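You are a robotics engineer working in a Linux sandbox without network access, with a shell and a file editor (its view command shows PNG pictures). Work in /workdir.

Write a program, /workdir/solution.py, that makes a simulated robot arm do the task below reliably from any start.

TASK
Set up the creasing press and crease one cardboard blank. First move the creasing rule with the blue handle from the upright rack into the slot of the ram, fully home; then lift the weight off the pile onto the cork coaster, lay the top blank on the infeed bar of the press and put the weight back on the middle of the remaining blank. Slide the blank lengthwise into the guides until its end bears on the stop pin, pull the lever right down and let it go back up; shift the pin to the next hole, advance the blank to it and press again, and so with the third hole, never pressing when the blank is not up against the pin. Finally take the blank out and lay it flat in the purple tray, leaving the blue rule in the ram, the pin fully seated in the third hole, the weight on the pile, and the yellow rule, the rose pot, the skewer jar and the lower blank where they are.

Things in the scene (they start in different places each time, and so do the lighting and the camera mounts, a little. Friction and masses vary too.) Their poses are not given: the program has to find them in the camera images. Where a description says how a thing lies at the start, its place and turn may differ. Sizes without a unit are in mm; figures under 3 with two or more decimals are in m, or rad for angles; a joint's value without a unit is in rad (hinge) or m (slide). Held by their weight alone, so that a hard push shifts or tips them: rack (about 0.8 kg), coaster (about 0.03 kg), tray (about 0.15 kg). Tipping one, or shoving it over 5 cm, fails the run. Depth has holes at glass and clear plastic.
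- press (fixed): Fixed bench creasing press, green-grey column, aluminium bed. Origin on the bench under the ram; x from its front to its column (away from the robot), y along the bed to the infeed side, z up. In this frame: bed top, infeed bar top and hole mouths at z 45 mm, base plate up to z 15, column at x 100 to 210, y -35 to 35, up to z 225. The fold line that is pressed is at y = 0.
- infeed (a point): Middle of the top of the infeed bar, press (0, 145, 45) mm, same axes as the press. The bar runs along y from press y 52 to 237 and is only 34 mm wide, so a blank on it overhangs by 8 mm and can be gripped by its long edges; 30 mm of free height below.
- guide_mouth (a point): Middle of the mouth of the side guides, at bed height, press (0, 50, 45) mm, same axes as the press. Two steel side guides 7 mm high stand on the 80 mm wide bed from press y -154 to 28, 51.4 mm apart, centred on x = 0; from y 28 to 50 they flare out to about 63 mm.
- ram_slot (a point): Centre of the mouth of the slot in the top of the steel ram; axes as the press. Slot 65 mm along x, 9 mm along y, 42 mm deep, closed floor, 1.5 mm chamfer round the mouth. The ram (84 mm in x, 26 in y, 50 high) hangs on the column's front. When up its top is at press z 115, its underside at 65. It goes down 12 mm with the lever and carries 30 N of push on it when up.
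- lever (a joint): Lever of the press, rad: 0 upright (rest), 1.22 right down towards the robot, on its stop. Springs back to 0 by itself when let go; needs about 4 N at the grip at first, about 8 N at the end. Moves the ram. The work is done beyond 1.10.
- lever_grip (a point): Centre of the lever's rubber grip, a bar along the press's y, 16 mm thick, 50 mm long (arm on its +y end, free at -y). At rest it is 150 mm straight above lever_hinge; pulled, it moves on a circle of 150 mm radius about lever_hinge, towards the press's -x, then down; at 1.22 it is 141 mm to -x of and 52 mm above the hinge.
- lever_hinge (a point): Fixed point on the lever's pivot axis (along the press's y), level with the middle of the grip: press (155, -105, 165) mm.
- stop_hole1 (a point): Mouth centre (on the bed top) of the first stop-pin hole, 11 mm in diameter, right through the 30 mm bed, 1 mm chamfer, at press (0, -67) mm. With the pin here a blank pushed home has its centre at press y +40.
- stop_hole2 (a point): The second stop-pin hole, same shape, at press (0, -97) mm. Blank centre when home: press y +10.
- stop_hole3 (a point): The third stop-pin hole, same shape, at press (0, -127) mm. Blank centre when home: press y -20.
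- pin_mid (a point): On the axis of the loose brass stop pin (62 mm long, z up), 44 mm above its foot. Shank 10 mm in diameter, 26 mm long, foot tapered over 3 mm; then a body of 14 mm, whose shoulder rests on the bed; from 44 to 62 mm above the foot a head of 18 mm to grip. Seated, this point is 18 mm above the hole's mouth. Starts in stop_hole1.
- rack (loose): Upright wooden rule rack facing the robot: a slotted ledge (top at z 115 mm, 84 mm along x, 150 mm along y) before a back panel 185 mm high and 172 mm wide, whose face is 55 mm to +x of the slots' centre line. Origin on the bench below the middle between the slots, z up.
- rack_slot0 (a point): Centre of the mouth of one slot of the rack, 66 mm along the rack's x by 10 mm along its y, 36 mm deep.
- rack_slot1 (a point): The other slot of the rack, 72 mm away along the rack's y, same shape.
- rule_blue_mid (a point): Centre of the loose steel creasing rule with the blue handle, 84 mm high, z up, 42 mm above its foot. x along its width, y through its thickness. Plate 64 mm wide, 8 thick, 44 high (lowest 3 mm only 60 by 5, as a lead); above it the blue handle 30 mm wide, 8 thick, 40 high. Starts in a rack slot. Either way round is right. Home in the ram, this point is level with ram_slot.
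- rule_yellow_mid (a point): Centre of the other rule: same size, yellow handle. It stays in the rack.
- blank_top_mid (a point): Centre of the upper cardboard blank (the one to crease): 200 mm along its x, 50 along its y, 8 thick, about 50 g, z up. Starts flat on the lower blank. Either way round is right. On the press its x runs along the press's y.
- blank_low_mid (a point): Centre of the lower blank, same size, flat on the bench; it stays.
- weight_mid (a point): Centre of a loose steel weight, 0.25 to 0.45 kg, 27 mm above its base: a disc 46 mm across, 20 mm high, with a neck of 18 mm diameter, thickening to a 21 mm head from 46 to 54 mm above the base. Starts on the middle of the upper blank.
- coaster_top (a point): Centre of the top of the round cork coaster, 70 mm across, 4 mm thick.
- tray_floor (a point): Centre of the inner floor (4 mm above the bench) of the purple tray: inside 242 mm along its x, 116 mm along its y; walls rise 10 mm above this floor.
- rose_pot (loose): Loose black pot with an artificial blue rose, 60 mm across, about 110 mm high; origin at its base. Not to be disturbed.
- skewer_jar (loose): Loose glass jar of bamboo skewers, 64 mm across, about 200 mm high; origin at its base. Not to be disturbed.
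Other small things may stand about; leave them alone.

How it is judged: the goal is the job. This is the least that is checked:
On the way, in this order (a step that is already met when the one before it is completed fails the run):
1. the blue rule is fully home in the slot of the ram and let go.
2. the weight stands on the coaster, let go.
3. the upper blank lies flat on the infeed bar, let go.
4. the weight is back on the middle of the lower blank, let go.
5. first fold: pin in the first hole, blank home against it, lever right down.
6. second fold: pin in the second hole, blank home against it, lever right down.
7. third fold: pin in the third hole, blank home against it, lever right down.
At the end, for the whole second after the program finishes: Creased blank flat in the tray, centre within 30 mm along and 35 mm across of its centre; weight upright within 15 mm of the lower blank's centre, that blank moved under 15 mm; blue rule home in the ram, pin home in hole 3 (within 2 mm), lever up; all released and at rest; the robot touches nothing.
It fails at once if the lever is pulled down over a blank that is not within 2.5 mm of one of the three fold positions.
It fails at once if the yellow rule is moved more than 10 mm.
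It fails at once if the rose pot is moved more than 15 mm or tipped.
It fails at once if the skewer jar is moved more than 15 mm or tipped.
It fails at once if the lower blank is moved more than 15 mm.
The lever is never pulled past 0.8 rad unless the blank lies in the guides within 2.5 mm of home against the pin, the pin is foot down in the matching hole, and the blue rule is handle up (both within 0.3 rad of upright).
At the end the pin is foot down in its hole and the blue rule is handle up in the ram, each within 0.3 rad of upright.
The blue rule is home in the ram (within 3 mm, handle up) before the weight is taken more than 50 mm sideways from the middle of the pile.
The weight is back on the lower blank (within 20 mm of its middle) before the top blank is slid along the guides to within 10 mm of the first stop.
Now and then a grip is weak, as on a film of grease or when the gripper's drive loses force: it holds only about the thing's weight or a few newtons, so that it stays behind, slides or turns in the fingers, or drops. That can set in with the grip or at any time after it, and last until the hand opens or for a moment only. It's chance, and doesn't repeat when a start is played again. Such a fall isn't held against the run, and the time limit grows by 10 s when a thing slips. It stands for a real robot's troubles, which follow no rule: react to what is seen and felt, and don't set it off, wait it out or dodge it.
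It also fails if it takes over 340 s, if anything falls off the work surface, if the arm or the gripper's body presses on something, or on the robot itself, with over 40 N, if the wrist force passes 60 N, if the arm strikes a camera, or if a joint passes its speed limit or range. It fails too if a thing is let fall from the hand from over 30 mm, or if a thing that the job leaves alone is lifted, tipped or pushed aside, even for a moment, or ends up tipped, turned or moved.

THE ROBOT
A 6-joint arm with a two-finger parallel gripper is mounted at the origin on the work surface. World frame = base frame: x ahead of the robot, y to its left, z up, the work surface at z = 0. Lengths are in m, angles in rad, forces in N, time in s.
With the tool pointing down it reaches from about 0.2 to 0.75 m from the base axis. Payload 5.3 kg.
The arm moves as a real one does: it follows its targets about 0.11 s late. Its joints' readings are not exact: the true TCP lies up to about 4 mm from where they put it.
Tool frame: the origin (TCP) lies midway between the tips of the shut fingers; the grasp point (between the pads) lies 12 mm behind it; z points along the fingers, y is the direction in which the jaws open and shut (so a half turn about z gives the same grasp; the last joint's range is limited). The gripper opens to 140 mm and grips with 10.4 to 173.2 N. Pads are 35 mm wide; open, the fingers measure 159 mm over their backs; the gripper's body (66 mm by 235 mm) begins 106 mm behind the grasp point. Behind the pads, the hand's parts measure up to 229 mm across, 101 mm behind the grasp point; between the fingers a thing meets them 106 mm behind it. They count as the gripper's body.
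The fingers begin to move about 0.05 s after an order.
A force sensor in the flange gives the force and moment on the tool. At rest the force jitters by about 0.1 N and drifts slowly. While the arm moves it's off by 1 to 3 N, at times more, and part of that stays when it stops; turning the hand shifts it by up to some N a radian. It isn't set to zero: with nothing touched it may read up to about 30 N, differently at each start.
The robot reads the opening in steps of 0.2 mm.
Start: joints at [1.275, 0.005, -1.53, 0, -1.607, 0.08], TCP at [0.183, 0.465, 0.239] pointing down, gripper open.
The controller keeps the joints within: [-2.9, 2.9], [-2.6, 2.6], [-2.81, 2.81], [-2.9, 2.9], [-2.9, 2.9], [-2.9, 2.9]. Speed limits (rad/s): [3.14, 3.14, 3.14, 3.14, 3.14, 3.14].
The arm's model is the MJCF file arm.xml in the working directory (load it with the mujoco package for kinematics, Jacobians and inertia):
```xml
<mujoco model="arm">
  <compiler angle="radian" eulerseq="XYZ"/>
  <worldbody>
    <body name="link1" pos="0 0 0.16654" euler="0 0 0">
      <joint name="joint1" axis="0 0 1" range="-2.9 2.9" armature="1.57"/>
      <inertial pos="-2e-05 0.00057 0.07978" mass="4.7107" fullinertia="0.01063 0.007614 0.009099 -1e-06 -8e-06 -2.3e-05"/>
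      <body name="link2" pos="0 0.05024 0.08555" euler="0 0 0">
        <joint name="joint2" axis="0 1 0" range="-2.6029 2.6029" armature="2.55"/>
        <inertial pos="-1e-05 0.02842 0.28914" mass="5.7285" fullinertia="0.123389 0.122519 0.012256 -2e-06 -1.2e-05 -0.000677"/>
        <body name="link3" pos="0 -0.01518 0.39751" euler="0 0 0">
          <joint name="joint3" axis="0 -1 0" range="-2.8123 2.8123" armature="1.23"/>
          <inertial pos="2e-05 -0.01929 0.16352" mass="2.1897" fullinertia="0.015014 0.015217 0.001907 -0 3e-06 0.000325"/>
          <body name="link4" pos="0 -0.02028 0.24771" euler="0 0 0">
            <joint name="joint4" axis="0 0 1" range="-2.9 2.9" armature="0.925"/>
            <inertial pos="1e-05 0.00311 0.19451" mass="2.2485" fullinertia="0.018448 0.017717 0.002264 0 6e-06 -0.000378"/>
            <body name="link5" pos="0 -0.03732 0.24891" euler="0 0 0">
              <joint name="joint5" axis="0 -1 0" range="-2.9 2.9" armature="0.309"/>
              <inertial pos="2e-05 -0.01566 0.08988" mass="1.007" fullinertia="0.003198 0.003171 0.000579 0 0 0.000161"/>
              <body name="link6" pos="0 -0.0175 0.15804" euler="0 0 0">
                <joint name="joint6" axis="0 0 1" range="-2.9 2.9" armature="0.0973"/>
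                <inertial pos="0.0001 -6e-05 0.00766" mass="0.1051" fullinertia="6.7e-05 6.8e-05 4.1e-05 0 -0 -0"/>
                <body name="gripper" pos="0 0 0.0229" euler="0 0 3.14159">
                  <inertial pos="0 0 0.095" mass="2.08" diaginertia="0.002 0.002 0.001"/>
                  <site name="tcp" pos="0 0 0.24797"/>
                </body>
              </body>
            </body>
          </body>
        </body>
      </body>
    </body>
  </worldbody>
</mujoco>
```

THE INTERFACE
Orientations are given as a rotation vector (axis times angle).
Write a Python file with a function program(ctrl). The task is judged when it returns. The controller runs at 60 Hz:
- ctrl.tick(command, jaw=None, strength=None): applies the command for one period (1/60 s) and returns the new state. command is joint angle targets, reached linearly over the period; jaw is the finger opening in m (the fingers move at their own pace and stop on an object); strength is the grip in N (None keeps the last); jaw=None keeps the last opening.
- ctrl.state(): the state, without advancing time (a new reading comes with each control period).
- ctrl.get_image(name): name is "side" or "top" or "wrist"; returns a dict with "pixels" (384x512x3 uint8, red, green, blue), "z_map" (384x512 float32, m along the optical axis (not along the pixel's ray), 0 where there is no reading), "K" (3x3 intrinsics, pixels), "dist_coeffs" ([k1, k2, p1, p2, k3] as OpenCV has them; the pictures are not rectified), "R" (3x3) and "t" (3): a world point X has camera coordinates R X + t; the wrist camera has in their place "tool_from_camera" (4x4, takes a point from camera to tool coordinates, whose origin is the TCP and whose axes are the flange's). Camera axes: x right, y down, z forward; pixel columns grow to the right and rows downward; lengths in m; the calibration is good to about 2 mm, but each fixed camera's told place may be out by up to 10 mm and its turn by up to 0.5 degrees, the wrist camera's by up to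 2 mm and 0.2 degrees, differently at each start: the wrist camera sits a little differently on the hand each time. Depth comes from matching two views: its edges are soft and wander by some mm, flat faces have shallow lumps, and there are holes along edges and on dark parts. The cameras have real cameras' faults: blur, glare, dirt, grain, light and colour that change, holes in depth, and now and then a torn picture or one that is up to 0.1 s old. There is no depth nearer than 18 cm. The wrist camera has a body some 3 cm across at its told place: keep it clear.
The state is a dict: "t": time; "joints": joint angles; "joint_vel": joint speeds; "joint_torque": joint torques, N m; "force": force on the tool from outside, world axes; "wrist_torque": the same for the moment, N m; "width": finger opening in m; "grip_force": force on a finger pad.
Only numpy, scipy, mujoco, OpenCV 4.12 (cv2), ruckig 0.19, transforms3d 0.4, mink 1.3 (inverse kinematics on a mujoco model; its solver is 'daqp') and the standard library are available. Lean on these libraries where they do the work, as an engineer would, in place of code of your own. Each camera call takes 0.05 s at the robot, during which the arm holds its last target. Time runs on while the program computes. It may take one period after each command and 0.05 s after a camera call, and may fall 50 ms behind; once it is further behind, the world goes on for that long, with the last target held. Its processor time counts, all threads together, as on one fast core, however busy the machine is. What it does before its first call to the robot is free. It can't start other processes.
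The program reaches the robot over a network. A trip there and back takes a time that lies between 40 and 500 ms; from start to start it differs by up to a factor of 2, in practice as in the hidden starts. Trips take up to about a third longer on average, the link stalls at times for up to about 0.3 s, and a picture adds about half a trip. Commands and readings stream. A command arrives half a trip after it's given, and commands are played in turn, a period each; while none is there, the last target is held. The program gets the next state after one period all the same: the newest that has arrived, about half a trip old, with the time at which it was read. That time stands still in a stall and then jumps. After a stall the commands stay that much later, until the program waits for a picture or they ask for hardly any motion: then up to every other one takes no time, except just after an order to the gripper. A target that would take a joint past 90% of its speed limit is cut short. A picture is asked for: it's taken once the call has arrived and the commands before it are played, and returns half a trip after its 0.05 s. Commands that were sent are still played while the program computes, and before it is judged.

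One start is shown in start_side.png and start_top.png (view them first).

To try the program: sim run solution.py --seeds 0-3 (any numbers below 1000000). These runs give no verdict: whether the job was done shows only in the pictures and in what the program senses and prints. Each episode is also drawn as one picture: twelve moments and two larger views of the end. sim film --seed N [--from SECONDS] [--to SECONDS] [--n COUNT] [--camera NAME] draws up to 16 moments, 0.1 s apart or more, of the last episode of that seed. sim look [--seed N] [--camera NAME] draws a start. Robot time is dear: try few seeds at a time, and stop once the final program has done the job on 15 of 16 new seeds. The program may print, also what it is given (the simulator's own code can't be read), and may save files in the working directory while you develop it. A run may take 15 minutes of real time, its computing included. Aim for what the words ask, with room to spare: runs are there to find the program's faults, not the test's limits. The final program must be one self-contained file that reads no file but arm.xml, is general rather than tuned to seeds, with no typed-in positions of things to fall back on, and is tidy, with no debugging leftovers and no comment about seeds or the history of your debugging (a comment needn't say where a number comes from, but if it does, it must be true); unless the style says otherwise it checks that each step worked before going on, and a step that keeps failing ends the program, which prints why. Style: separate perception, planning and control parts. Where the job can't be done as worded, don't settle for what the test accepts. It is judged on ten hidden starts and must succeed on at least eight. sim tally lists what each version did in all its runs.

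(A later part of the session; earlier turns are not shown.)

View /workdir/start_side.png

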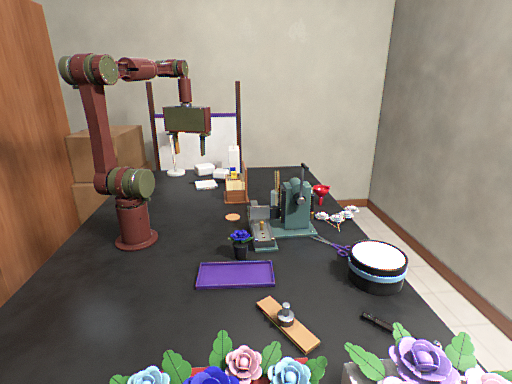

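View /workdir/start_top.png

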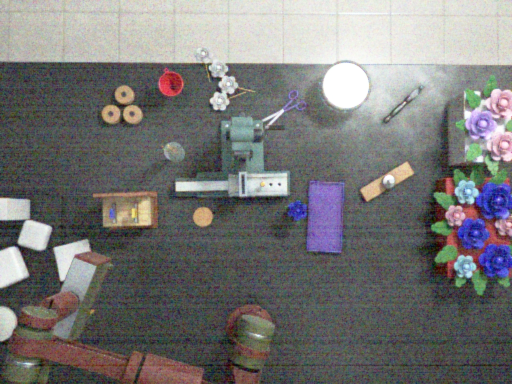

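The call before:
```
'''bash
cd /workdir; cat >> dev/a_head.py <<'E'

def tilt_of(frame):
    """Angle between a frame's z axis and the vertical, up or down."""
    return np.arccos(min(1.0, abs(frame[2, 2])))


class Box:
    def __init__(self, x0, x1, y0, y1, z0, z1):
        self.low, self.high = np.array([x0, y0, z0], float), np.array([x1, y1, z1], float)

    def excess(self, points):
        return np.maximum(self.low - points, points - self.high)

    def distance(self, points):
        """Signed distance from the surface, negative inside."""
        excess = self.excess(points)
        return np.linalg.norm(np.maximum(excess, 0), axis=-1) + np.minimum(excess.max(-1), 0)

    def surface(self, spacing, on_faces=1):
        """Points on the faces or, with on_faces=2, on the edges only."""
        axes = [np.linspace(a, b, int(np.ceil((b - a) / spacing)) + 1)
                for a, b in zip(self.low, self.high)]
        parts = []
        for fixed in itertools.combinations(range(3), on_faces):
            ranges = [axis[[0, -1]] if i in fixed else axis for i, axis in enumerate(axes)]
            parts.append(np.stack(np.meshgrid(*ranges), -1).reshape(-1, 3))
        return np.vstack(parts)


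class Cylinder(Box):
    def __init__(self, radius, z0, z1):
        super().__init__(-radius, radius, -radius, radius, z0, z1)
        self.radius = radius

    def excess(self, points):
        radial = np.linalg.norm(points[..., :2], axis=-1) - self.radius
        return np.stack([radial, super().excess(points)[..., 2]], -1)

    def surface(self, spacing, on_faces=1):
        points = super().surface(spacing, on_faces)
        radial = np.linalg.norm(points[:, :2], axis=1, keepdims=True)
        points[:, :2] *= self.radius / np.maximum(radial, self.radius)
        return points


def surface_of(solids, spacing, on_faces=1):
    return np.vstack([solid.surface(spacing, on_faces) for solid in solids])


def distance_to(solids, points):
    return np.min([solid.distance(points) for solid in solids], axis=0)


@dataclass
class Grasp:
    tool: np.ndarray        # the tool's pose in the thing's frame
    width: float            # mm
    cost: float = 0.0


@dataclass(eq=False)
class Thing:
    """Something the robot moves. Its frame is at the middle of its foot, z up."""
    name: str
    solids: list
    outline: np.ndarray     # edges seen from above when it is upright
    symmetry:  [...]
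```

    def set_opening(self, opening, wait=True):
        self.opening, self.held_width = opening, None
        self._tick(jaw=opening * MM, strength=20.0)
        if wait:
            self._wait_still("width", 0.5 * MM, lambda: abs(self.width - opening) < 2, 2.0)

    def grip(self, width, strength):
        """Close on something of the given width; False if nothing like it is there."""
        before = self.width
        self._tick(jaw=0.0, strength=strength)
        self._wait_still("width", 0.3 * MM, lambda: self.width < before - 2, 2.0)
        self.opening = self.width
        self.held_width = self.width if abs(self.width - width) < 3.5 else None
        return self.held_width is not None

    def follow(self, legs, speed):
        """Move through some lists of tool poses, stopping on a bump or a lost load."""
        changes, joints = np.zeros((0, 6)), self.joints
        for poses in legs:
            targets = self.kinematics.trajectory(joints, poses, speed)
            leg = np.diff(np.vstack([joints, targets]), axis=0)
            shared = min(self.OVERLAP, len(changes), len(leg))
            changes[len(changes) - shared:] += leg[:shared]
            changes, joints = np.vstack([changes, leg[shared:]]), targets[-1]

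        usual = np.array(self.state["force"])
        for index, change in enumerate(changes):
            force = self._tick(self.joints + change)["force"]
            usual += 0.01 * (force - usual)
            if np.linalg.norm(force - usual) > self.BUMP_FORCE:
                self._yield()
                raise StepFailed("the hand ran into something")
            if self._load_lost():
                for share, rest in zip(np.linspace(0.9, 0.1, 9), changes[index + 1:]):
                    self._tick(self.joints + share * rest)
                raise Dropped("the load slipped out of the fingers")

    def move(self, goal, speed):
        self.follow([straight(self.target, goal)], speed)

    def _yield(self):
        """Take the target back to where the arm is, so that it stops pushing."""
        back = self.state["joints"] - self.joints
        periods = 2 + int(abs(back).max() / 0.03)
        for _ in range(periods):
            self._tick(self.joints + back / periods)

    def feel(self, direction, stages, limit):
        """Move along a direction until the force against it passes the limit (N).

        Stages are (distance in mm from the start, speed in mm/s). The hand gives way to
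        sideways force. Returns the distance at which it met resistance, or None.
        """
        self.settle()
        start, direction = self.target, np.asarray(direction, float)
        bias = self.average("force")
        sent, aside, force = 0.0, np.zeros(3), np.zeros(3)
        patience = int((stages[-1][0] / min(speed for _, speed in stages) + 3) / DT)
        for _ in range(patience):
            force += 0.5 * (self.state["force"] - bias - force)
            gone = (self.tool[:3, 3] - start[:3, 3]) @ direction / MM
            if self._load_lost():
                raise Dropped("the load slipped out of the fingers")
            if -force @ direction > limit:
                self._yield()
                return gone
            if gone > stages[-1][0] - 0.7:
                break
            speed = next((speed for end, speed in stages if sent < end), 0.0)
            if sent - gone < 1.2 + 0.25 * speed:        # never run far ahead of the readings
                sent += speed * DT
            sideways = force - (force @ direction) * direction
            size = np.linalg.norm(sideways)
            if size > 2.0:
                aside += sideways / size * min(0.4 * (size - 2.0), 3.0) * DT
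            joints = self.kinematics.inverse(shift(*(sent * direction + aside)) @ start,
                                             self.joints)
            self._tick(joints)
        return None

E
cat > dev/e_job.py <<'E'

# =============================================================================
# The job
# =============================================================================

def equivalents(frame, count):
    return [frame @ turn("z", 2 * np.pi * index / count) for index in range(count)]


class Job:
    ATTEMPTS = 4
    WIDE = 140              # mm of opening that keeps the fingers out of the picture
    SLACK = 14              # mm by which the jaws are wider than a thing they go round
    SLIDE_END_Y = 81        # press y of the hand at the end of a push, clear of the column

    def __init__(self, ctrl):
        kinematics = Kinematics()
        self.scene = Scene()
        self.planner = Planner(self.scene, kinematics)
        self.arm = Arm(ctrl, kinematics)
        self.mount_error = np.zeros(3)
        self.press = None
        self.rough = {}
        self.levels = {}        # height (mm above the bench) of each thing's foot

    def run(self):
        steps = [("survey the bench", self.survey),
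                 ("measure the press", self.measure_press),
                 ("find the blue rule", self.find_rule),
                 ("put the rule in the ram", self.mount_rule),
                 ("find the coaster", self.find_coaster),
                 ("find the tray", self.find_tray),
                 ("find the pile", self.find_pile),
                 ("put the weight on the coaster", self.park_weight),
                 ("lay the blank on the infeed", self.feed_blank),
                 ("put the weight back", self.return_weight)]
        for hole in range(3):
            if hole:
                steps.append((f"shift the pin to hole {hole + 1}", self.shift_pin, hole))
            steps.append((f"advance the blank to stop {hole + 1}", self.advance_blank, hole))
            steps.append((f"press fold {hole + 1}", self.press_fold, hole))
        steps += [("draw the blank out", self.withdraw_blank),
                  ("lay the blank in the tray", self.deliver_blank)]
        for name, step, *arguments in steps:
            for _ in range(self.ATTEMPTS):
                try:
                    step(*arguments)
                    break
                except StepFailed as reason:
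                    print(f"{self.arm.state['t']:.0f} s: could not {name}: {reason}")
            else:
                print(f"Stopped: failed {self.ATTEMPTS} times to {name}.")
                return
        print(f"Job done after {self.arm.state['t']:.0f} s.")

    # ---- Moving and looking -------------------------------------------------

    def travel(self, goal, opening=None, load=None):
        """Go to a tool pose by a free path, with a load or changing the opening on the way."""
        arm = self.arm
        legs = self.planner.route(arm.target, goal, max(arm.opening, opening or 0), load)
        if opening is not None and opening != arm.opening:
            if opening > arm.opening:
                arm.follow([legs.pop(0)], 0.3)
            arm.set_opening(opening, wait=False)
        arm.follow(legs, 0.45 if load is None else 0.35)

    def look(self, count=3):
        return View(*self.arm.pictures("wrist", count), self.mount_error)

    def look_from(self, tool):
        self.travel(self.planner.clear_above(tool, self.WIDE), self.WIDE)
        return self.look()

    def views_of(self, frame, height, yaw=None):
        """Views from above a place: a first one, then others in case glare spoils it."""
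        x, y = frame[:2, 3]
        bearing = np.arctan2(y, x)
        twist = split_orientation(self.arm.target)[1] if yaw is None else wrap(yaw - bearing)
        for inward, up, twist in ((0, 0, twist), (25, 20, 0.6 * twist + 0.4),
                                  (10, 40, 0.3 * twist - 0.5)):
            tool = (pose((x, y, 0), bearing) @ shift(-inward, 0, height + up)
                    @ turn("z", np.clip(twist, -2.6, 2.6)) @ DOWN)
            yield self.look_from(tool)

    def measure(self, name, guess, outline, height, yaw=None, least=0.5, **options):
        """Look down on something until its outline is found; returns its pose and the view."""
        for view in self.views_of(guess, height, yaw):
            frame, seen = view.fit_outline(guess, outline, **options)
            if seen > least:
                return frame, view
        raise StepFailed(f"the wrist camera does not show the {name}")

    # ---- Finding things -----------------------------------------------------

    def survey(self):
        """Draw the arm out of the top camera's view and find everything roughly."""
        self.arm.move(pose((0.0, 0.36, 0.28), np.pi / 2) @ DOWN, 0.45)
        overview = Overview(self.arm.pictures("top")[0])
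        found = {"press": (overview.press(), PRESS), "rack": (overview.rack(), RACK),
                 "pile": (overview.pile(), [Box(-100, 100, -25, 25, 0, 70)]),
                 "tray": (overview.tray(), TRAY), "jar": (overview.jar(), JAR)}
        found["lever grip"] = found["press"][0], LEVER_GRIP
        found["yellow rule"] = found["rack"][0], [Box(-32, 32, -40, 40, 115, 163)]
        coasters, clutter = overview.coasters(), overview.clutter()

        def enter(correction):
            for name, (frame, solids) in found.items():
                self.scene.put(name, correction @ frame, solids)
            self.scene.put_points("clutter", clutter + correction[:3, 3])
            self.rough["coasters"] = [correction @ frame for frame in coasters]

        # The wrist camera's view of the press tells how far the top camera is out.
        enter(np.eye(4))
        guess = found["press"][0]
        view = self.look_from(guess @ shift(-35, 0, 230) @ DOWN)
        self.press, seen = view.fit_outline(guess, PRESS_OUTLINE, reach=32)
        if seen < 0.45:
            raise StepFailed("the wrist camera does not show the press")
        enter(pose((*(self.press - guess)[:2, 3], 0)))

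    def measure_press(self):
        """Find the press exactly, and with it the wrist camera's mounting error."""
        self.mount_error = np.zeros(3)
        tools, sightings = [], []
        for yaw in (0.0, np.pi / 2, np.pi / 4, -np.pi / 4, -np.pi / 2):
            view = self.look_from(self.press @ shift(-30, 0, 200) @ turn("z", yaw) @ DOWN)
            frame, seen = view.fit_outline(self.press, PRESS_OUTLINE, reach=8, swing=0.02)
            if seen > 0.35:
                tools.append(view.tool)
                sightings.append(frame)
        if len(tools) < 4:
            raise StepFailed("the wrist camera does not show the press")
        self.mount_error[:2], self.press = solve_mount(tools, sightings)

        # Touching the infeed bar with the fingertips gives the error along the tool.
        spot = self.press @ shift(0, 110, BED_Z) @ turn("z", -np.pi / 2) @ DOWN
        view = self.look_from(raised(spot, 120))
        self.travel(raised(spot, 6), 12)
        if self.arm.feel((0, 0, -1), [(12, 5)], 3.0) is None:
            raise StepFailed("the fingertips did not meet the infeed bar")
        self.arm.settle()
        error = (view.bench_z(spot[:3, 3]) - self.arm.tool[2, 3]) / MM + BED_Z
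        self.arm.move(raised(spot, 20), 0.15)
        if abs(error) > 4:
            raise StepFailed("the infeed bar is not at the height the camera sees")
        self.mount_error[2] = error
        self.press = raised(self.press, -error)
        self.scene.put("press", self.press, PRESS)
        self.scene.put("lever grip", self.press, LEVER_GRIP)

    def find_rule(self):
        guess = self.scene.poses["rack"]
        rack, view = self.measure("rack", guess, RACK_OUTLINE, 240, yaw_of(guess))
        blue, yellow = blue_rule_slot(view, rack)
        self.scene.put("rack", rack, RACK)
        self.scene.put("yellow rule", yellow, RULE.solids)
        self.note(RULE, blue, RACK_SLOT_FLOOR)
        if not self.spot(RULE, view):
            self.locate(RULE)

    def find_coaster(self):
        guess = self.rough["coasters"].pop(0)
        frame, _ = self.measure("coaster", guess, COASTER_OUTLINE, 130, swing=0, step=2.0)
        self.scene.put("coaster", frame, COASTER)

    def find_tray(self):
        frame, _ = self.measure("tray", self.scene.poses["tray"], TRAY_OUTLINE, 180,
                                least=0.35, step=6.0)
        self.scene.put("tray", frame, TRAY)

    def find_pile(self):
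        guess = self.scene.poses["pile"]
        bearing = np.arctan2(guess[1, 3], guess[0, 3])
        yaw = bearing + wrap(2 * (yaw_of(guess) - bearing)) / 2
        top, view = self.measure("pile", guess, BLANK.outline, 160, yaw, level=8)
        self.scene.put("pile", raised(top, -8), BLANK.solids)
        self.note(BLANK, top, 8)
        self.note(WEIGHT, raised(top, 8), 16)
        if not self.spot(WEIGHT, view):
            self.locate(WEIGHT)

    def note(self, thing, frame, level):
        self.scene.put(thing.name, frame, thing.solids)
        self.levels[thing] = level

    def spot(self, thing, view):
        """Update a thing's pose if the view shows it standing about where it is expected."""
        guess = self.scene.poses[thing.name]
        frame, seen = view.fit_outline(guess, thing.outline, self.levels[thing], reach=10,
                                       swing=0.08 if thing is BLANK else 0)
        if seen > 0.45:
            self.note(thing, frame, self.levels[thing])
        return seen > 0.45

    def locate(self, thing):
        top = self.levels[thing] + thing.solids[-1].high[2]
        for view in self.views_of(self.scene.poses[thing.name], top + (110 if thing is BLANK else 60)):
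            if self.spot(thing, view):
                return view
        raise StepFailed(f"the {thing.name} is not where it should be")

    # ---- Moving things ------------------------------------------------------

    def transfer(self, thing, goal, level, depth=0, lift=0):
        """Pick a thing up and set it down at the goal, `depth` mm down a slot or hole."""
        arm, scene = self.arm, self.scene
        start = scene.poses[thing.name]
        goals = equivalents(goal, thing.symmetry)
        scene.remove(thing.name)
        grasp, tool = self.planner.choose_grasp(
            thing, equivalents(start, thing.symmetry), goals, self.SLACK, arm.joints)
        scene.put(thing.name, start, thing.solids)
        top = to_world(start, surface_of(thing.solids, 10))[:, 2].max()
        self.travel(raised(tool, (top - tool[2, 3]) / MM + 16), grasp.width + self.SLACK)
        arm.settle()
        arm.move(tool, 0.08)
        arm.settle()
        if not arm.grip(grasp.width, thing.strength):
            raise StepFailed(f"the fingers missed the {thing.name}")
        scene.remove(thing.name)
        self.look(1)
        arm.move(raised(tool, lift + 5), 0.06)
        self.look(1)

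        place, _ = self.planner.best_pose(goals, grasp.tool, grasp.width + self.SLACK, arm.joints)
        above = raised(place, depth + 4)
        if thing is PIN:
            arm.move(above, 0.06)
        else:
            load = to_world(np.linalg.inv(grasp.tool), surface_of(thing.solids, 12, 2)) / MM
            self.travel(raised(above, 16), load=load)
        self.look(1)
        arm.move(above, 0.08)
        stages = [(10, 6), (depth, 16), (depth + 9, 5)] if depth else [(10, 5)]
        gone = arm.feel((0, 0, -1), stages, 7.0 if depth else 2.5)
        print("gone", gone, depth + 4)
        arm.set_opening(grasp.width + self.SLACK)
        self.note(thing, goal, level)
        arm.move(raised(arm.target, thing.solids[-1].high[2] - grasp.tool[2, 3] / MM + 8), 0.1)
        return self.locate(thing)

    def mount_rule(self):
        level = RAM_TOP - RAM_SLOT_DEPTH
        self.transfer(RULE, self.press @ shift(z=level), level, RAM_SLOT_DEPTH, 36)

    def park_weight(self):
        self.transfer(WEIGHT, self.scene.poses["coaster"] @ shift(z=4), 4)

    def feed_blank(self):
        self.locate(BLANK)
        self.transfer(BLANK, self.press @ shift(0, INFEED_Y, BED_Z) @ turn("z", np.pi / 2), BED_Z)

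    def return_weight(self):
        self.transfer(WEIGHT, self.scene.poses["pile"] @ shift(z=8), 8)

    def shift_pin(self, hole):
        level = BED_Z - PIN_SHANK
        self.note(PIN, self.press @ shift(0, HOLE_Y[hole - 1], level), level)
        self.transfer(PIN, self.press @ shift(0, HOLE_Y[hole], level), level, PIN_SHANK, PIN_SHANK)

    def deliver_blank(self):
        self.transfer(BLANK, self.scene.poses["tray"] @ shift(z=4), 4)

    # ---- Working the press --------------------------------------------------

    def blank_y(self):
        return to_local(self.press, self.scene.poses[BLANK.name][:3, 3])[1]

    def note_blank(self, y):
        self.note(BLANK, self.press @ shift(0, y, BED_Z) @ turn("z", np.pi / 2), BED_Z)

    def grip_on_infeed(self, y):
        tool = self.press @ shift(0, y, BED_Z - 4) @ turn("z", -np.pi / 2) @ DOWN
        self.travel(raised(tool, 30), 50 + self.SLACK)
        self.arm.move(tool, 0.1)
        self.arm.settle()
        if not self.arm.grip(50, 15.0):
            self.arm.set_opening(50 + self.SLACK)
            raise StepFailed("the fingers missed the blank")

    def advance_blank(self, hole):
        arm = self.arm
        home = HOLE_Y[hole] + PIN_RADIUS + 100
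        distance = self.blank_y() - home
        self.grip_on_infeed(self.SLIDE_END_Y + distance)
        gone = arm.feel(-self.press[:3, 1], [(distance - 6, 30), (distance + 4, 6)], 6.0)
        print("slide", gone, distance)
        arm.set_opening(50 + self.SLACK)
        self.note_blank(home)

    def press_fold(self, hole):
        arm, press = self.arm, self.press
        view = self.look_from(press @ shift(-25, -10, 195) @ turn("z", -np.pi / 2) @ DOWN)
        print("check", blank_front(view, press) - HOLE_Y[hole] - PIN_RADIUS,
              view.top_height(press @ shift(0, HOLE_Y[hole]), Cylinder(6, 60, 120)),
              view.top_height(press, Box(-12, 12, -3, 3, 135, 210)))
        stand_off = lever_tool(press, 0) @ shift(z=-65)
        self.travel(stand_off, 36)
        arm.move(lever_tool(press, 0), 0.15)
        arm.set_opening(19)
        free = arm.average("force")
        stroke = np.array([lever_tool(press, angle) for angle in np.linspace(0, LEVER_STOP - 0.03, 25)])
        arm.follow([stroke], 0.13)
        tangent = press[:3, :3] @ [-np.cos(LEVER_STOP), 0, -np.sin(LEVER_STOP)]
        gone = arm.feel(tangent, [(14, 6)], 5.0)
        print("lever", gone, (free - arm.average("force")) @ tangent)
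        arm.follow([straight(arm.target, stroke[-1]), stroke[::-1]], 0.18)
        arm.set_opening(36)
        arm.move(stand_off, 0.2)

    def withdraw_blank(self):
        self.grip_on_infeed(self.SLIDE_END_Y)
        distance = 115
        self.arm.feel(self.press[:3, 1], [(distance, 50)], 12.0)
        self.arm.set_opening(50 + self.SLACK)
        self.note_blank(self.blank_y() + distance)
        self.grip_on_infeed(self.blank_y())
        self.arm.feel(self.press[:3, 1], [(INFEED_Y - self.blank_y(), 50)], 12.0)
        self.arm.set_opening(50 + self.SLACK)
        self.note_blank(INFEED_Y)
        self.locate(BLANK)


def program(ctrl):
    cv2.setNumThreads(1)
    Job(ctrl).run()
E
cat > dev/z_rec.py <<'E'


# ---- development recorder (not part of the solution) ----
import pickle as _pk, time as _tm, traceback as _tb, os as _os
_REC=dict(views=[],ticks=[],ev=[],top=[])
class _C:
    def __init__(s,c): s.c=c; s.t=0
    def state(s): return s.c.state()
    def tick(s,q,**k):
        st=s.c.tick(q,**k); s.t=st['t']; _REC['ticks'].append(np.r_[st['t'],q,st['joints'],st['force'],st['wrist_torque'],st['width'],st['grip_force']]); return st
    def get_image(s,n):
        im=s.c.get_image(n)
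        if n=='top': _REC['top'].append(im)
        return im
def _f(a):
    if isinstance(a,Thing): return a.name
    if isinstance(a,np.ndarray) and a.shape==(4,4): return '[%.1f %.1f %.1f y%.1f t%.1f]'%(*(a[:3,3]*1e3),np.degrees(yaw_of(a)),np.degrees(tilt_of(a)))
    if isinstance(a,(float,np.floating)): return '%.2f'%a
    if isinstance(a,(tuple,list)) and len(a)<6: return '('+' '.join(map(_f,a))+')'
    if isinstance(a,np.ndarray) and a.size<5: return str(np.round(a,2))
    if isinstance(a,(int,str,bool,np.bool_)) or a is None: return str(a)
    return '.'
_program=program
def program(ctrl):
    c=_C(ctrl); J=[]
    def trace(o,n):
        f=getattr(o,n) if o else globals()[n]
        def g(*a,**k):
            t=c.t;p=_tm.process_time();r='EXC'
            try: r=f(*a,**k); return r
            finally: _REC['ev'].append('%6.1f-%6.1f v%d cpu%.2f %s(%s) -> %s'%(t,c.t,len(_REC['views'])-1,_tm.process_time()-p,n,' '.join(map(_f,a[1 if o else 0:])),_f(r)))
        setattr(o,n,g) if o else globals().__setitem__(n,g)
    for o,ns in((View,'fit_outline top_height'),(Arm,'feel grip'),(Planner,'choose_grasp route'),(None,'solve_mount blank_front pose_in_hand find_fallen'),(Job,' '.join(n for n in vars(Job) if n.islower() and n[0]!='_' and n not in('run','travel','look','look_from','views_of','note','blank_y','note_blank','measure','spot') and callable(getattr(Job,n))))):
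        for n in ns.split():
            if (hasattr(o,n) if o else n in globals()): trace(o,n)
    ji=Job.__init__
    def jinit(s,*a): J.append(s); ji(s,*a)
    Job.__init__=jinit
    vi=View.__init__
    def vinit(s,images,tool,me):
        vi(s,images,tool,me)
        _REC['views'].append(dict(im=dict(images[0],pixels=s.rgb.astype(np.uint8),z_map=images[0]['z_map'] if len(images)==1 else s.depth),tool=tool,me=me.copy(),t=c.t,width=J[0].arm.width,poses=dict(J[0].scene.poses)))
    View.__init__=vinit
    if '_inject' in globals(): _inject(c,J)
    try: _program(c)
    except Exception: print(_tb.format_exc())
    finally:
        _REC['ticks']=np.array(_REC['ticks']); _pk.dump(_REC,open('data/rec_SEED.pkl','wb')); open('data/ev_SEED.txt','w').write('\n'.join(_REC['ev'])+'\n')
E
cat > dev/go.sh <<'E'
#!/bin/bash
# build solution.py and run recorded copies on the given seeds
cd /workdir; cat dev/a_head.py dev/b_percep.py dev/c_plan.py dev/d_ctrl.py dev/e_job.py > solution.py
for s in "$@"; do (cat solution.py $INJ; sed "s/SEED/$s/g" dev/z_rec.py) > dev/run_$s.py; done
printf '%s\n' "$@" | xargs -r -P ${PAR:-3} -I{} sh -c 'sim run dev/run_{}.py --seeds {} > data/out_{}.txt 2>&1; rm dev/run_{}.py'
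for s in "$@"; do cat data/out_$s.txt; done
E
chmod +x dev/go.sh; time dev/go.sh 2; cat data/ev_2.txt
```

```text
seed 2: ran (241.25 s, 3.39 s of it while the program computed)
  peaks (forces smoothed over 0.04 s; joint_speed as a share of its limit): {'wrist_N': 26.17, 'joint_speed': 0.64}
  printed:
    gone 46.00610348026105 46
    gone 4.048545221043698 4
    gone 4.002162749445259 4
    gone 3.83246233442433 4
    slide 107.38387639582865 105.50416672229767
    check 1.1687421216420972 80.87834930419922 156.8655548095703
    lever 7.842655275511551 11.865170175173395
    gone 30.13387399882836 30
    slide 31.655076450718187 30.00000000000002
    check 0.4690721081565812 80.92928314208984 156.84518432617188
    lever 7.821980651570731 12.235692099563968
    gone 30.132191373405252 30
    slide 0.6924380942791427 30.000000000000007
    check 26.961730845077753 81.04647064208984 156.83965301513672
    lever 7.820647260413054 11.94651588937312
    gone 3.6707698118260135 4
    Job done after 240 s.
seed 2 drawn, picture: /workdir/pics/film_15_2.png
1 run
   2.3-   2.3 v-1 cpu0.01 route([-0.0 360.0 280.0 y90.0 t0.0] [483.0 61.8 230.0 y-3.0 t0.0] 140.37 None) -> (. . .)
   7.7-   7.7 v0 cpu0.10 fit_outline([518.0 60.0 0.0 y-3.0 t0.0] .) -> ([505.0 54.0 1.5 y-4.1 t0.0] 0.99)
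   0.0-   7.7 v0 cpu3.47 survey() -> None
   7.7-   7.7 v0 cpu0.01 route([483.0 61.8 230.0 y-3.0 t0.0] [475.1 56.2 201.5 y-4.1 t0.0] 140 None) -> (. . .)
   9.9-   9.9 v1 cpu0.02 fit_outline([505.0 54.0 1.5 y-4.1 t0.0] .) -> ([504.7 53.9 1.4 y-4.2 t0.0] 0.97)
   9.9-   9.9 v1 cpu0.01 route([475.1 56.2 201.5 y-4.1 t0.0] [475.1 56.2 201.5 y85.9 t0.0] 140 None) -> (. . .)
  12.5-  12.5 v2 cpu0.02 fit_outline([505.0 54.0 1.5 y-4.1 t0.0] .) -> ([507.4 55.8 1.5 y-4.2 t0.0] 0.79)
  12.5-  12.5 v2 cpu0.00 route([475.1 56.2 201.5 y85.9 t0.0] [475.1 56.2 201.5 y40.9 t0.0] 140 None) -> (. . .)
  14.7-  14.7 v3 cpu0.02 fit_outline([505.0 54.0 1.5 y-4.1 t0.0] .) -> ([506.8 54.2 1.5 y-4.1 t0.0] 0.70)
  14.7-  14.7 v3 cpu0.00 route([475.1 56.2 201.5 y40.9 t0.0] [475.1 56.2 201.5 y-49.1 t0.0] 140 None) -> (. . .)
  17.3-  17.3 v4 cpu0.02 fit_outline([505.0 54.0 1.5 y-4.1 t0.0] .) -> ([503.1 55.0 1.4 y-4.2 t0.0] 0.85)
  17.3-  17.3 v4 cpu0.00 route([475.1 56.2 201.5 y-49.1 t0.0] [475.1 56.2 201.5 y-94.1 t0.0] 140 None) -> (. . .)
  19.5-  19.5 v5 cpu0.02 fit_outline([505.0 54.0 1.5 y-4.1 t0.0] .) -> ([502.7 56.9 1.3 y-4.1 t0.0] 0.80)
  19.5-  19.5 v5 cpu0.00 solve_mount(([475.1 56.2 201.6 y-4.1 t0.0] [475.1 56.2 201.6 y85.9 t0.0] [475.2 55.7 201.6 y40.9 t0.1] [475.2 55.7 201.7 y-49.1 t0.1] [475.1 56.3 201.6 y-94.1 t0.0]) ([504.7 53.9 1.4 y-4.2 t0.0] [507.4 55.8 1.5 y-4.2 t0.0] [506.8 54.2 1.5 y-4.1 t0.0] [503.1 55.0 1.4 y-4.2 t0.0] [502.7 56.9 1.3 y-4.1 t0.0])) -> ([ 0.32 -2.45] [505.2 56.3 1.4 y-4.2 t0.0])
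  19.5-  19.5 v5 cpu0.00 route([475.1 56.2 201.5 y-94.1 t0.0] [513.2 166.0 166.4 y-94.2 t0.0] 140 None) -> (. . .)
  22.0-  22.0 v6 cpu0.00 route([513.2 166.0 166.4 y-94.2 t0.0] [513.2 166.0 52.4 y-94.2 t0.0] 140 None) -> (. . .)
  23.1-  25.5 v6 cpu0.11 feel((0 0 -1) ((12 5)) 3.00) -> 6.50
   7.7-  26.3 v6 cpu1.00 measure_press() -> None
  26.3-  26.3 v6 cpu0.00 route([513.2 166.0 66.4 y-94.2 t0.0] [365.0 394.0 240.0 y-8.0 t0.0] 140 None) -> (. . .)
  29.6-  29.6 v7 cpu0.01 fit_outline([365.0 394.0 0.0 y-8.0 t0.0] .) -> ([367.6 396.0 0.9 y-8.2 t0.0] 0.98)
  29.6-  29.6 v7 cpu0.00 fit_outline([372.7 431.6 79.9 y-8.2 t0.0] . 79) -> ([372.9 431.3 79.9 y-8.2 t0.0] 1.00)
  26.3-  29.6 v7 cpu0.21 find_rule() -> None
  29.6-  29.6 v7 cpu0.01 choose_grasp(blue rule ([372.9 431.3 79.9 y-8.2 t0.0] [372.9 431.3 79.9 y171.8 t0.0]) ([505.2 56.3 73.8 y-4.2 t0.0] [505.2 56.3 73.8 y175.8 t0.0]) 14 .) -> (. [372.9 431.3 128.9 y-8.2 t0.0])
  29.6-  29.6 v7 cpu0.01 route([365.0 394.0 240.0 y-8.0 t0.0] [372.9 431.3 179.9 y-8.2 t0.0] 140 None) -> (. . .)
  32.4-  32.8 v7 cpu0.01 grip(8 40.00) -> True
  35.1-  35.1 v9 cpu0.10 route([372.9 431.3 169.9 y-8.2 t0.0] [505.2 56.3 184.8 y-4.2 t0.0] 7.88 .) -> (. . .)
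  39.2-  44.8 v10 cpu0.34 feel((0 0 -1) ((10 6) (42 16) (51 5)) 7.00) -> 46.01
  46.4-  46.4 v10 cpu0.01 route([506.1 56.4 165.8 y-4.2 t0.0] [505.2 56.3 217.0 y-4.2 t0.0] 140 None) -> (. . .)
  48.3-  48.3 v11 cpu0.00 fit_outline([505.2 56.3 73.8 y-4.2 t0.0] . 73) -> ([505.7 56.7 73.8 y-4.2 t0.0] 1.00)
  46.4-  48.3 v11 cpu0.15 locate(blue rule) -> .
  29.6-  48.3 v11 cpu1.05 transfer(blue rule [505.2 56.3 73.8 y-4.2 t0.0] 73 42 36) -> .
  29.6-  48.3 v11 cpu1.05 mount_rule() -> None
  48.3-  48.3 v11 cpu0.01 route([505.2 56.3 217.0 y-4.2 t0.0] [389.0 174.0 130.0 y13.5 t0.0] 140 None) -> (. . .)
  50.9-  50.9 v12 cpu0.00 fit_outline([389.0 174.0 0.0 y0.0 t0.0] .) -> ([392.0 176.0 0.6 y0.0 t0.0] 1.00)
  48.3-  50.9 v12 cpu0.14 find_coaster() -> None
  50.9-  50.9 v12 cpu0.00 route([389.0 174.0 130.0 y13.5 t0.0] [385.0 -362.0 180.0 y-53.8 t0.0] 140 None) -> (. . .)
  54.2-  54.2 v13 cpu0.02 fit_outline([385.0 -362.0 0.0 y2.0 t0.0] .) -> ([387.4 -363.2 0.8 y2.5 t0.0] 0.89)
  50.9-  54.2 v13 cpu0.20 find_tray() -> None
  54.2-  54.2 v13 cpu0.00 route([385.0 -362.0 180.0 y-53.8 t0.0] [445.0 -514.0 160.0 y-6.0 t0.0] 140 None) -> (. . .)
  56.5-  56.5 v14 cpu0.03 fit_outline([445.0 -514.0 0.0 y-6.0 t0.0] .) -> ([448.9 -511.1 9.1 y-9.1 t0.0] 0.91)
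  56.5-  56.5 v14 cpu0.00 fit_outline([448.9 -511.1 17.1 y-9.1 t0.0] . 16) -> ([441.5 -511.8 17.1 y-9.1 t0.0] 0.89)
  54.2-  56.5 v14 cpu0.18 find_pile() -> None
  56.5-  56.5 v14 cpu0.07 choose_grasp(weight . . 14 .) -> (. [441.5 -511.8 41.1 y-9.1 t0.0])
  56.5-  56.5 v14 cpu0.01 route([445.0 -514.0 160.0 y-6.0 t0.0] [441.5 -511.8 87.1 y-9.1 t0.0] 140 None) -> (. . .)
  59.5-  59.8 v14 cpu0.01 grip(21 60.00) -> True
  61.8-  61.8 v16 cpu0.08 route([441.5 -511.8 46.1 y-9.1 t0.0] [392.0 176.0 48.6 y60.0 t0.0] 18.32 .) -> (. . .)
  66.5-  68.2 v17 cpu0.09 feel((0 0 -1) ((10 5)) 2.50) -> 4.05
  69.5-  69.5 v17 cpu0.01 route([392.0 176.2 66.5 y60.0 t0.0] [392.0 176.0 118.0 y60.0 t0.0] 140 None) -> (. . .)
  71.5-  71.5 v18 cpu0.00 fit_outline([392.0 176.0 4.6 y0.0 t0.0] . 4) -> ([392.4 176.4 4.6 y0.0 t0.0] 0.89)
  69.5-  71.5 v18 cpu0.15 locate(weight) -> .
  56.5-  71.5 v18 cpu0.86 transfer(weight [392.0 176.0 4.6 y0.0 t0.0] 4) -> .
  56.5-  71.5 v18 cpu0.86 park_weight() -> None
  71.5-  71.5 v18 cpu0.00 route([392.0 176.0 118.0 y60.0 t0.0] [448.9 -511.1 126.0 y-12.9 t0.0] 140 None) -> (. . .)
  75.5-  75.5 v19 cpu0.01 fit_outline([448.9 -511.1 9.1 y-9.1 t0.0] . 8) -> ([448.8 -510.9 9.1 y-9.4 t0.0] 0.99)
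  71.5-  75.5 v19 cpu0.20 locate(top blank) -> .
  75.5-  75.5 v19 cpu0.01 choose_grasp(top blank ([448.8 -510.9 9.1 y-9.4 t0.0] [448.8 -510.9 9.1 y170.6 t0.0]) ([515.7 200.9 45.8 y85.8 t0.0] [515.7 200.9 45.8 y-94.2 t0.0]) 14 .) -> (. [448.8 -510.9 11.1 y-9.4 t0.0])
  75.5-  75.5 v19 cpu0.01 route([448.9 -511.1 126.0 y-12.9 t0.0] [448.8 -510.9 33.1 y-9.4 t0.0] 140 None) -> (. . .)
  78.2-  78.6 v19 cpu0.01 grip(50 25.00) -> True
  80.9-  80.9 v21 cpu0.15 route([448.8 -510.9 16.1 y-9.4 t0.0] [515.7 200.9 67.8 y85.8 t0.0] 49.84 .) -> (. . .)
  86.7-  88.2 v22 cpu0.09 feel((0 0 -1) ((10 5)) 2.50) -> 4.00
  89.4-  89.4 v22 cpu0.00 route([515.6 201.2 61.8 y85.8 t0.0] [515.7 200.9 163.0 y85.8 t0.0] 140 None) -> (. . .)
  91.8-  91.8 v23 cpu0.02 fit_outline([515.7 200.9 45.8 y85.8 t0.0] . 45) -> ([516.1 201.4 46.1 y85.9 t0.0] 0.99)
  89.4-  91.8 v23 cpu0.18 locate(top blank) -> .
  75.5-  91.8 v23 cpu0.98 transfer(top blank [515.7 200.9 45.8 y85.8 t0.0] 45) -> .
  71.5-  91.8 v23 cpu1.18 feed_blank() -> None
  91.8-  91.8 v23 cpu0.07 choose_grasp(weight . . 14 .) -> (. [392.4 176.4 28.6 y90.0 t0.0])
  91.8-  91.8 v23 cpu0.01 route([515.7 200.9 163.0 y85.8 t0.0] [392.4 176.4 74.6 y90.0 t0.0] 140 None) -> (. . .)
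  95.2-  95.7 v23 cpu0.01 grip(21 60.00) -> True
  97.7-  97.7 v25 cpu0.13 route([392.4 176.4 33.6 y90.0 t0.0] [448.9 -511.1 53.1 y20.9 t0.0] 18.53 .) -> (. . .)
 102.6- 104.2 v26 cpu0.08 feel((0 0 -1) ((10 5)) 2.50) -> 3.83
 105.7- 105.7 v26 cpu0.00 route([448.7 -511.3 71.3 y20.9 t0.0] [448.9 -511.1 122.0 y20.9 t0.0] 140 None) -> (. . .)
 107.7- 107.7 v27 cpu0.00 fit_outline([448.9 -511.1 9.1 y-9.1 t0.0] . 8) -> ([449.0 -511.4 9.5 y-9.1 t0.0] 0.88)
 105.7- 107.7 v27 cpu0.13 locate(weight) -> .
  91.8- 107.7 v27 cpu0.93 transfer(weight [448.9 -511.1 9.1 y-9.1 t0.0] 8) -> .
  91.8- 107.7 v27 cpu0.93 return_weight() -> None
 107.7- 107.7 v27 cpu0.02 route([448.9 -511.1 122.0 y20.9 t0.0] [518.7 242.3 71.8 y-94.2 t0.0] 140 None) -> (. . .)
 111.6- 112.0 v27 cpu0.01 grip(50 15.00) -> True
 107.7- 112.0 v27 cpu0.13 grip_on_infeed(186.50) -> None
 112.0- 118.3 v27 cpu0.31 feel([-0.07 -1.   -0.  ] ((99.50 30) (109.50 6)) 6.00) -> 107.38
 107.7- 118.9 v27 cpu0.45 advance_blank(0) -> None
 118.9- 118.9 v27 cpu0.02 route([511.0 135.2 46.4 y-94.1 t0.1] [479.5 48.2 195.8 y-94.2 t0.0] 140 None) -> (. . .)
 122.3- 122.3 v28 cpu0.02 blank_front(. [505.2 56.3 0.8 y-4.2 t0.0]) -> -58.83
 122.3- 122.3 v28 cpu0.02 top_height([500.3 -10.5 0.8 y-4.2 t0.0] .) -> 80.88
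 122.3- 122.3 v28 cpu0.01 top_height([505.2 56.3 0.8 y-4.2 t0.0] .) -> 156.87
 122.3- 122.3 v28 cpu0.00 route([479.5 48.2 195.8 y-94.2 t0.0] [637.2 -61.6 356.2 y-94.2 t20.1] 140 None) -> (. . .)
 127.4- 131.1 v28 cpu0.17 feel([-0.34  0.02 -0.94] ((14 6)) 5.00) -> 7.84
 118.9- 134.2 v28 cpu0.63 press_fold(0) -> None
 134.2- 134.2 v28 cpu0.08 choose_grasp(stop pin . . 14 .) -> (. [500.3 -10.5 57.8 y-124.2 t0.0])
 134.2- 134.2 v28 cpu0.01 route([637.2 -61.6 356.2 y-94.2 t20.1] [500.3 -10.5 97.8 y-124.2 t0.0] 36 None) -> (. . .)
 138.2- 138.6 v28 cpu0.01 grip(18 30.00) -> True
 142.6- 147.0 v31 cpu0.25 feel((0 0 -1) ((10 6) (26 16) (35 5)) 7.00) -> 30.13
 148.5- 148.5 v31 cpu0.00 route([498.4 -40.3 89.7 y-124.2 t0.0] [498.1 -40.4 141.0 y-124.2 t0.0] 140 None) -> (. . .)
 150.9- 150.9 v32 cpu0.00 fit_outline([498.1 -40.4 19.8 y-4.2 t0.0] . 19) -> ([498.2 -41.6 19.7 y-4.2 t0.0] 1.00)
 148.5- 150.9 v32 cpu0.14 locate(stop pin) -> .
 134.2- 150.9 v32 cpu0.91 transfer(stop pin [498.1 -40.4 19.8 y-4.2 t0.0] 19 26 26) -> .
 134.2- 150.9 v32 cpu0.91 shift_pin(1) -> None
 150.9- 150.9 v32 cpu0.01 route([498.1 -40.4 141.0 y-124.2 t0.0] [513.2 167.0 71.8 y-94.2 t0.0] 140 None) -> (. . .)
 153.8- 154.2 v32 cpu0.01 grip(50 15.00) -> True
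 150.9- 154.2 v32 cpu0.13 grip_on_infeed(111.00) -> None
 154.2- 157.4 v32 cpu0.21 feel([-0.07 -1.   -0.  ] ((24.00 30) (34.00 6)) 6.00) -> 31.66
 150.9- 157.9 v32 cpu0.35 advance_blank(1) -> None
 157.9- 157.9 v32 cpu0.01 route([511.0 135.5 45.7 y-94.1 t0.0] [479.5 48.2 195.8 y-94.2 t0.0] 140 None) -> (. . .)
 161.2- 161.2 v33 cpu0.02 blank_front(. [505.2 56.3 0.8 y-4.2 t0.0]) -> -89.53
 161.2- 161.2 v33 cpu0.02 top_height([498.1 -40.4 0.8 y-4.2 t0.0] .) -> 80.93
 161.2- 161.2 v33 cpu0.01 top_height([505.2 56.3 0.8 y-4.2 t0.0] .) -> 156.85
 161.2- 161.2 v33 cpu0.00 route([479.5 48.2 195.8 y-94.2 t0.0] [637.2 -61.6 356.2 y-94.2 t20.1] 140 None) -> (. . .)
 166.4- 170.0 v33 cpu0.17 feel([-0.34  0.02 -0.94] ((14 6)) 5.00) -> 7.82
 157.9- 173.1 v33 cpu0.65 press_fold(1) -> None
 173.1- 173.1 v33 cpu0.05 choose_grasp(stop pin . . 14 .) -> (. [498.1 -40.4 57.8 y-124.2 t0.0])
 173.1- 173.1 v33 cpu0.01 route([637.2 -61.6 356.2 y-94.2 t20.1] [498.1 -40.4 97.8 y-124.2 t0.0] 36 None) -> (. . .)
 176.9- 177.3 v33 cpu0.01 grip(18 30.00) -> True
 181.0- 185.6 v36 cpu0.39 feel((0 0 -1) ((10 6) (26 16) (35 5)) 7.00) -> 30.13
 186.9- 186.9 v36 cpu0.01 route([496.1 -70.2 89.7 y-124.2 t0.0] [496.0 -70.3 141.0 y-124.2 t0.0] 140 None) -> (. . .)
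 188.9- 188.9 v37 cpu0.00 fit_outline([496.0 -70.3 19.8 y-4.2 t0.0] . 19) -> ([495.9 -71.6 19.7 y-4.2 t0.0] 1.00)
 186.9- 188.9 v37 cpu0.18 locate(stop pin) -> .
 173.1- 188.9 v37 cpu1.14 transfer(stop pin [496.0 -70.3 19.8 y-4.2 t0.0] 19 26 26) -> .
 173.1- 188.9 v37 cpu1.14 shift_pin(2) -> None
 188.9- 188.9 v37 cpu0.02 route([496.0 -70.3 141.0 y-124.2 t0.0] [513.2 167.0 71.8 y-94.2 t0.0] 140 None) -> (. . .)
 191.8- 192.2 v37 cpu0.01 grip(50 15.00) -> True
 188.9- 192.2 v37 cpu0.18 grip_on_infeed(111.00) -> None
 192.2- 192.9 v37 cpu0.05 feel([-0.07 -1.   -0.  ] ((24.00 30) (34.00 6)) 6.00) -> 0.69
 188.9- 193.4 v37 cpu0.25 advance_blank(2) -> None
 193.4- 193.4 v37 cpu0.01 route([513.1 166.4 41.6 y-93.9 t0.0] [479.5 48.2 195.8 y-94.2 t0.0] 140 None) -> (. . .)
 197.0- 197.0 v38 cpu0.02 blank_front(. [505.2 56.3 0.8 y-4.2 t0.0]) -> -93.04
 197.0- 197.0 v38 cpu0.03 top_height([496.0 -70.3 0.8 y-4.2 t0.0] .) -> 81.05
 197.0- 197.0 v38 cpu0.02 top_height([505.2 56.3 0.8 y-4.2 t0.0] .) -> 156.84
 197.0- 197.0 v38 cpu0.01 route([479.5 48.2 195.8 y-94.2 t0.0] [637.2 -61.6 356.2 y-94.2 t20.1] 140 None) -> (. . .)
 202.3- 205.9 v38 cpu0.25 feel([-0.34  0.02 -0.94] ((14 6)) 5.00) -> 7.82
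 193.4- 209.1 v38 cpu0.98 press_fold(2) -> None
 209.1- 209.1 v38 cpu0.01 route([637.2 -61.6 356.2 y-94.2 t20.1] [511.1 137.1 71.8 y-94.2 t0.0] 64 None) -> (. . .)
 212.3- 212.8 v38 cpu0.01 grip(50 15.00) -> True
 209.1- 212.8 v38 cpu0.15 grip_on_infeed(81) -> None
 212.8- 215.5 v38 cpu0.23 feel([0.07 1.   0.  ] ((115 50)) 12.00) -> None
 216.0- 216.0 v38 cpu0.01 route([519.4 252.6 45.0 y-94.2 t0.0] [512.1 151.1 71.8 y-94.2 t0.0] 64 None) -> (. . .)
 218.9- 219.4 v38 cpu0.02 grip(50 15.00) -> True
 216.0- 219.4 v38 cpu0.16 grip_on_infeed(95.00) -> None
 219.4- 221.4 v38 cpu0.17 feel([0.07 1.   0.  ] ((50.00 50)) 12.00) -> None
 221.9- 221.9 v38 cpu0.01 route([515.8 200.9 45.2 y-94.2 t0.0] [515.7 200.9 163.0 y-94.2 t0.0] 140 None) -> (. . .)
 224.3- 224.3 v39 cpu0.02 fit_outline([515.7 200.9 45.8 y85.8 t0.0] . 45) -> ([517.2 213.9 46.2 y85.9 t0.0] 0.82)
 221.9- 224.3 v39 cpu0.23 locate(top blank) -> .
 209.1- 224.3 v39 cpu0.99 withdraw_blank() -> None
 224.3- 224.3 v39 cpu0.02 choose_grasp(top blank ([517.2 213.9 46.2 y85.9 t0.0] [517.2 213.9 46.2 y-94.1 t0.0]) ([387.4 -363.2 4.8 y2.5 t0.0] [387.4 -363.2 4.8 y-177.5 t0.0]) 14 .) -> (. [517.2 213.9 48.2 y-94.1 t0.0])
 224.3- 224.3 v39 cpu0.01 route([515.7 200.9 163.0 y-94.2 t0.0] [517.2 213.9 70.2 y-94.1 t0.0] 140 None) -> (. . .)
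 226.9- 227.3 v39 cpu0.02 grip(50 25.00) -> True
 229.4- 229.4 v41 cpu0.12 route([517.2 213.9 53.2 y-94.1 t0.0] [387.4 -363.2 26.8 y-177.5 t0.0] 49.63 .) -> (. . .)
 234.7- 236.2 v42 cpu0.11 feel((0 0 -1) ((10 5)) 2.50) -> 3.67
 237.3- 237.3 v42 cpu0.01 route([387.5 -363.1 21.2 y-177.5 t0.0] [387.4 -363.2 122.0 y-177.5 t0.0] 140 None) -> (. . .)
 239.8- 239.8 v43 cpu0.02 fit_outline([387.4 -363.2 4.8 y2.5 t0.0] . 4) -> ([399.9 -363.3 5.2 y2.5 t0.0] 0.89)
 237.3- 239.8 v43 cpu0.22 locate(top blank) -> .
 224.3- 239.8 v43 cpu1.13 transfer(top blank [387.4 -363.2 4.8 y2.5 t0.0] 4) -> .
 224.3- 239.8 v43 cpu1.13 deliver_blank() -> None

real	6m6.548s
user	0m0.063s
sys	0m0.011s
```

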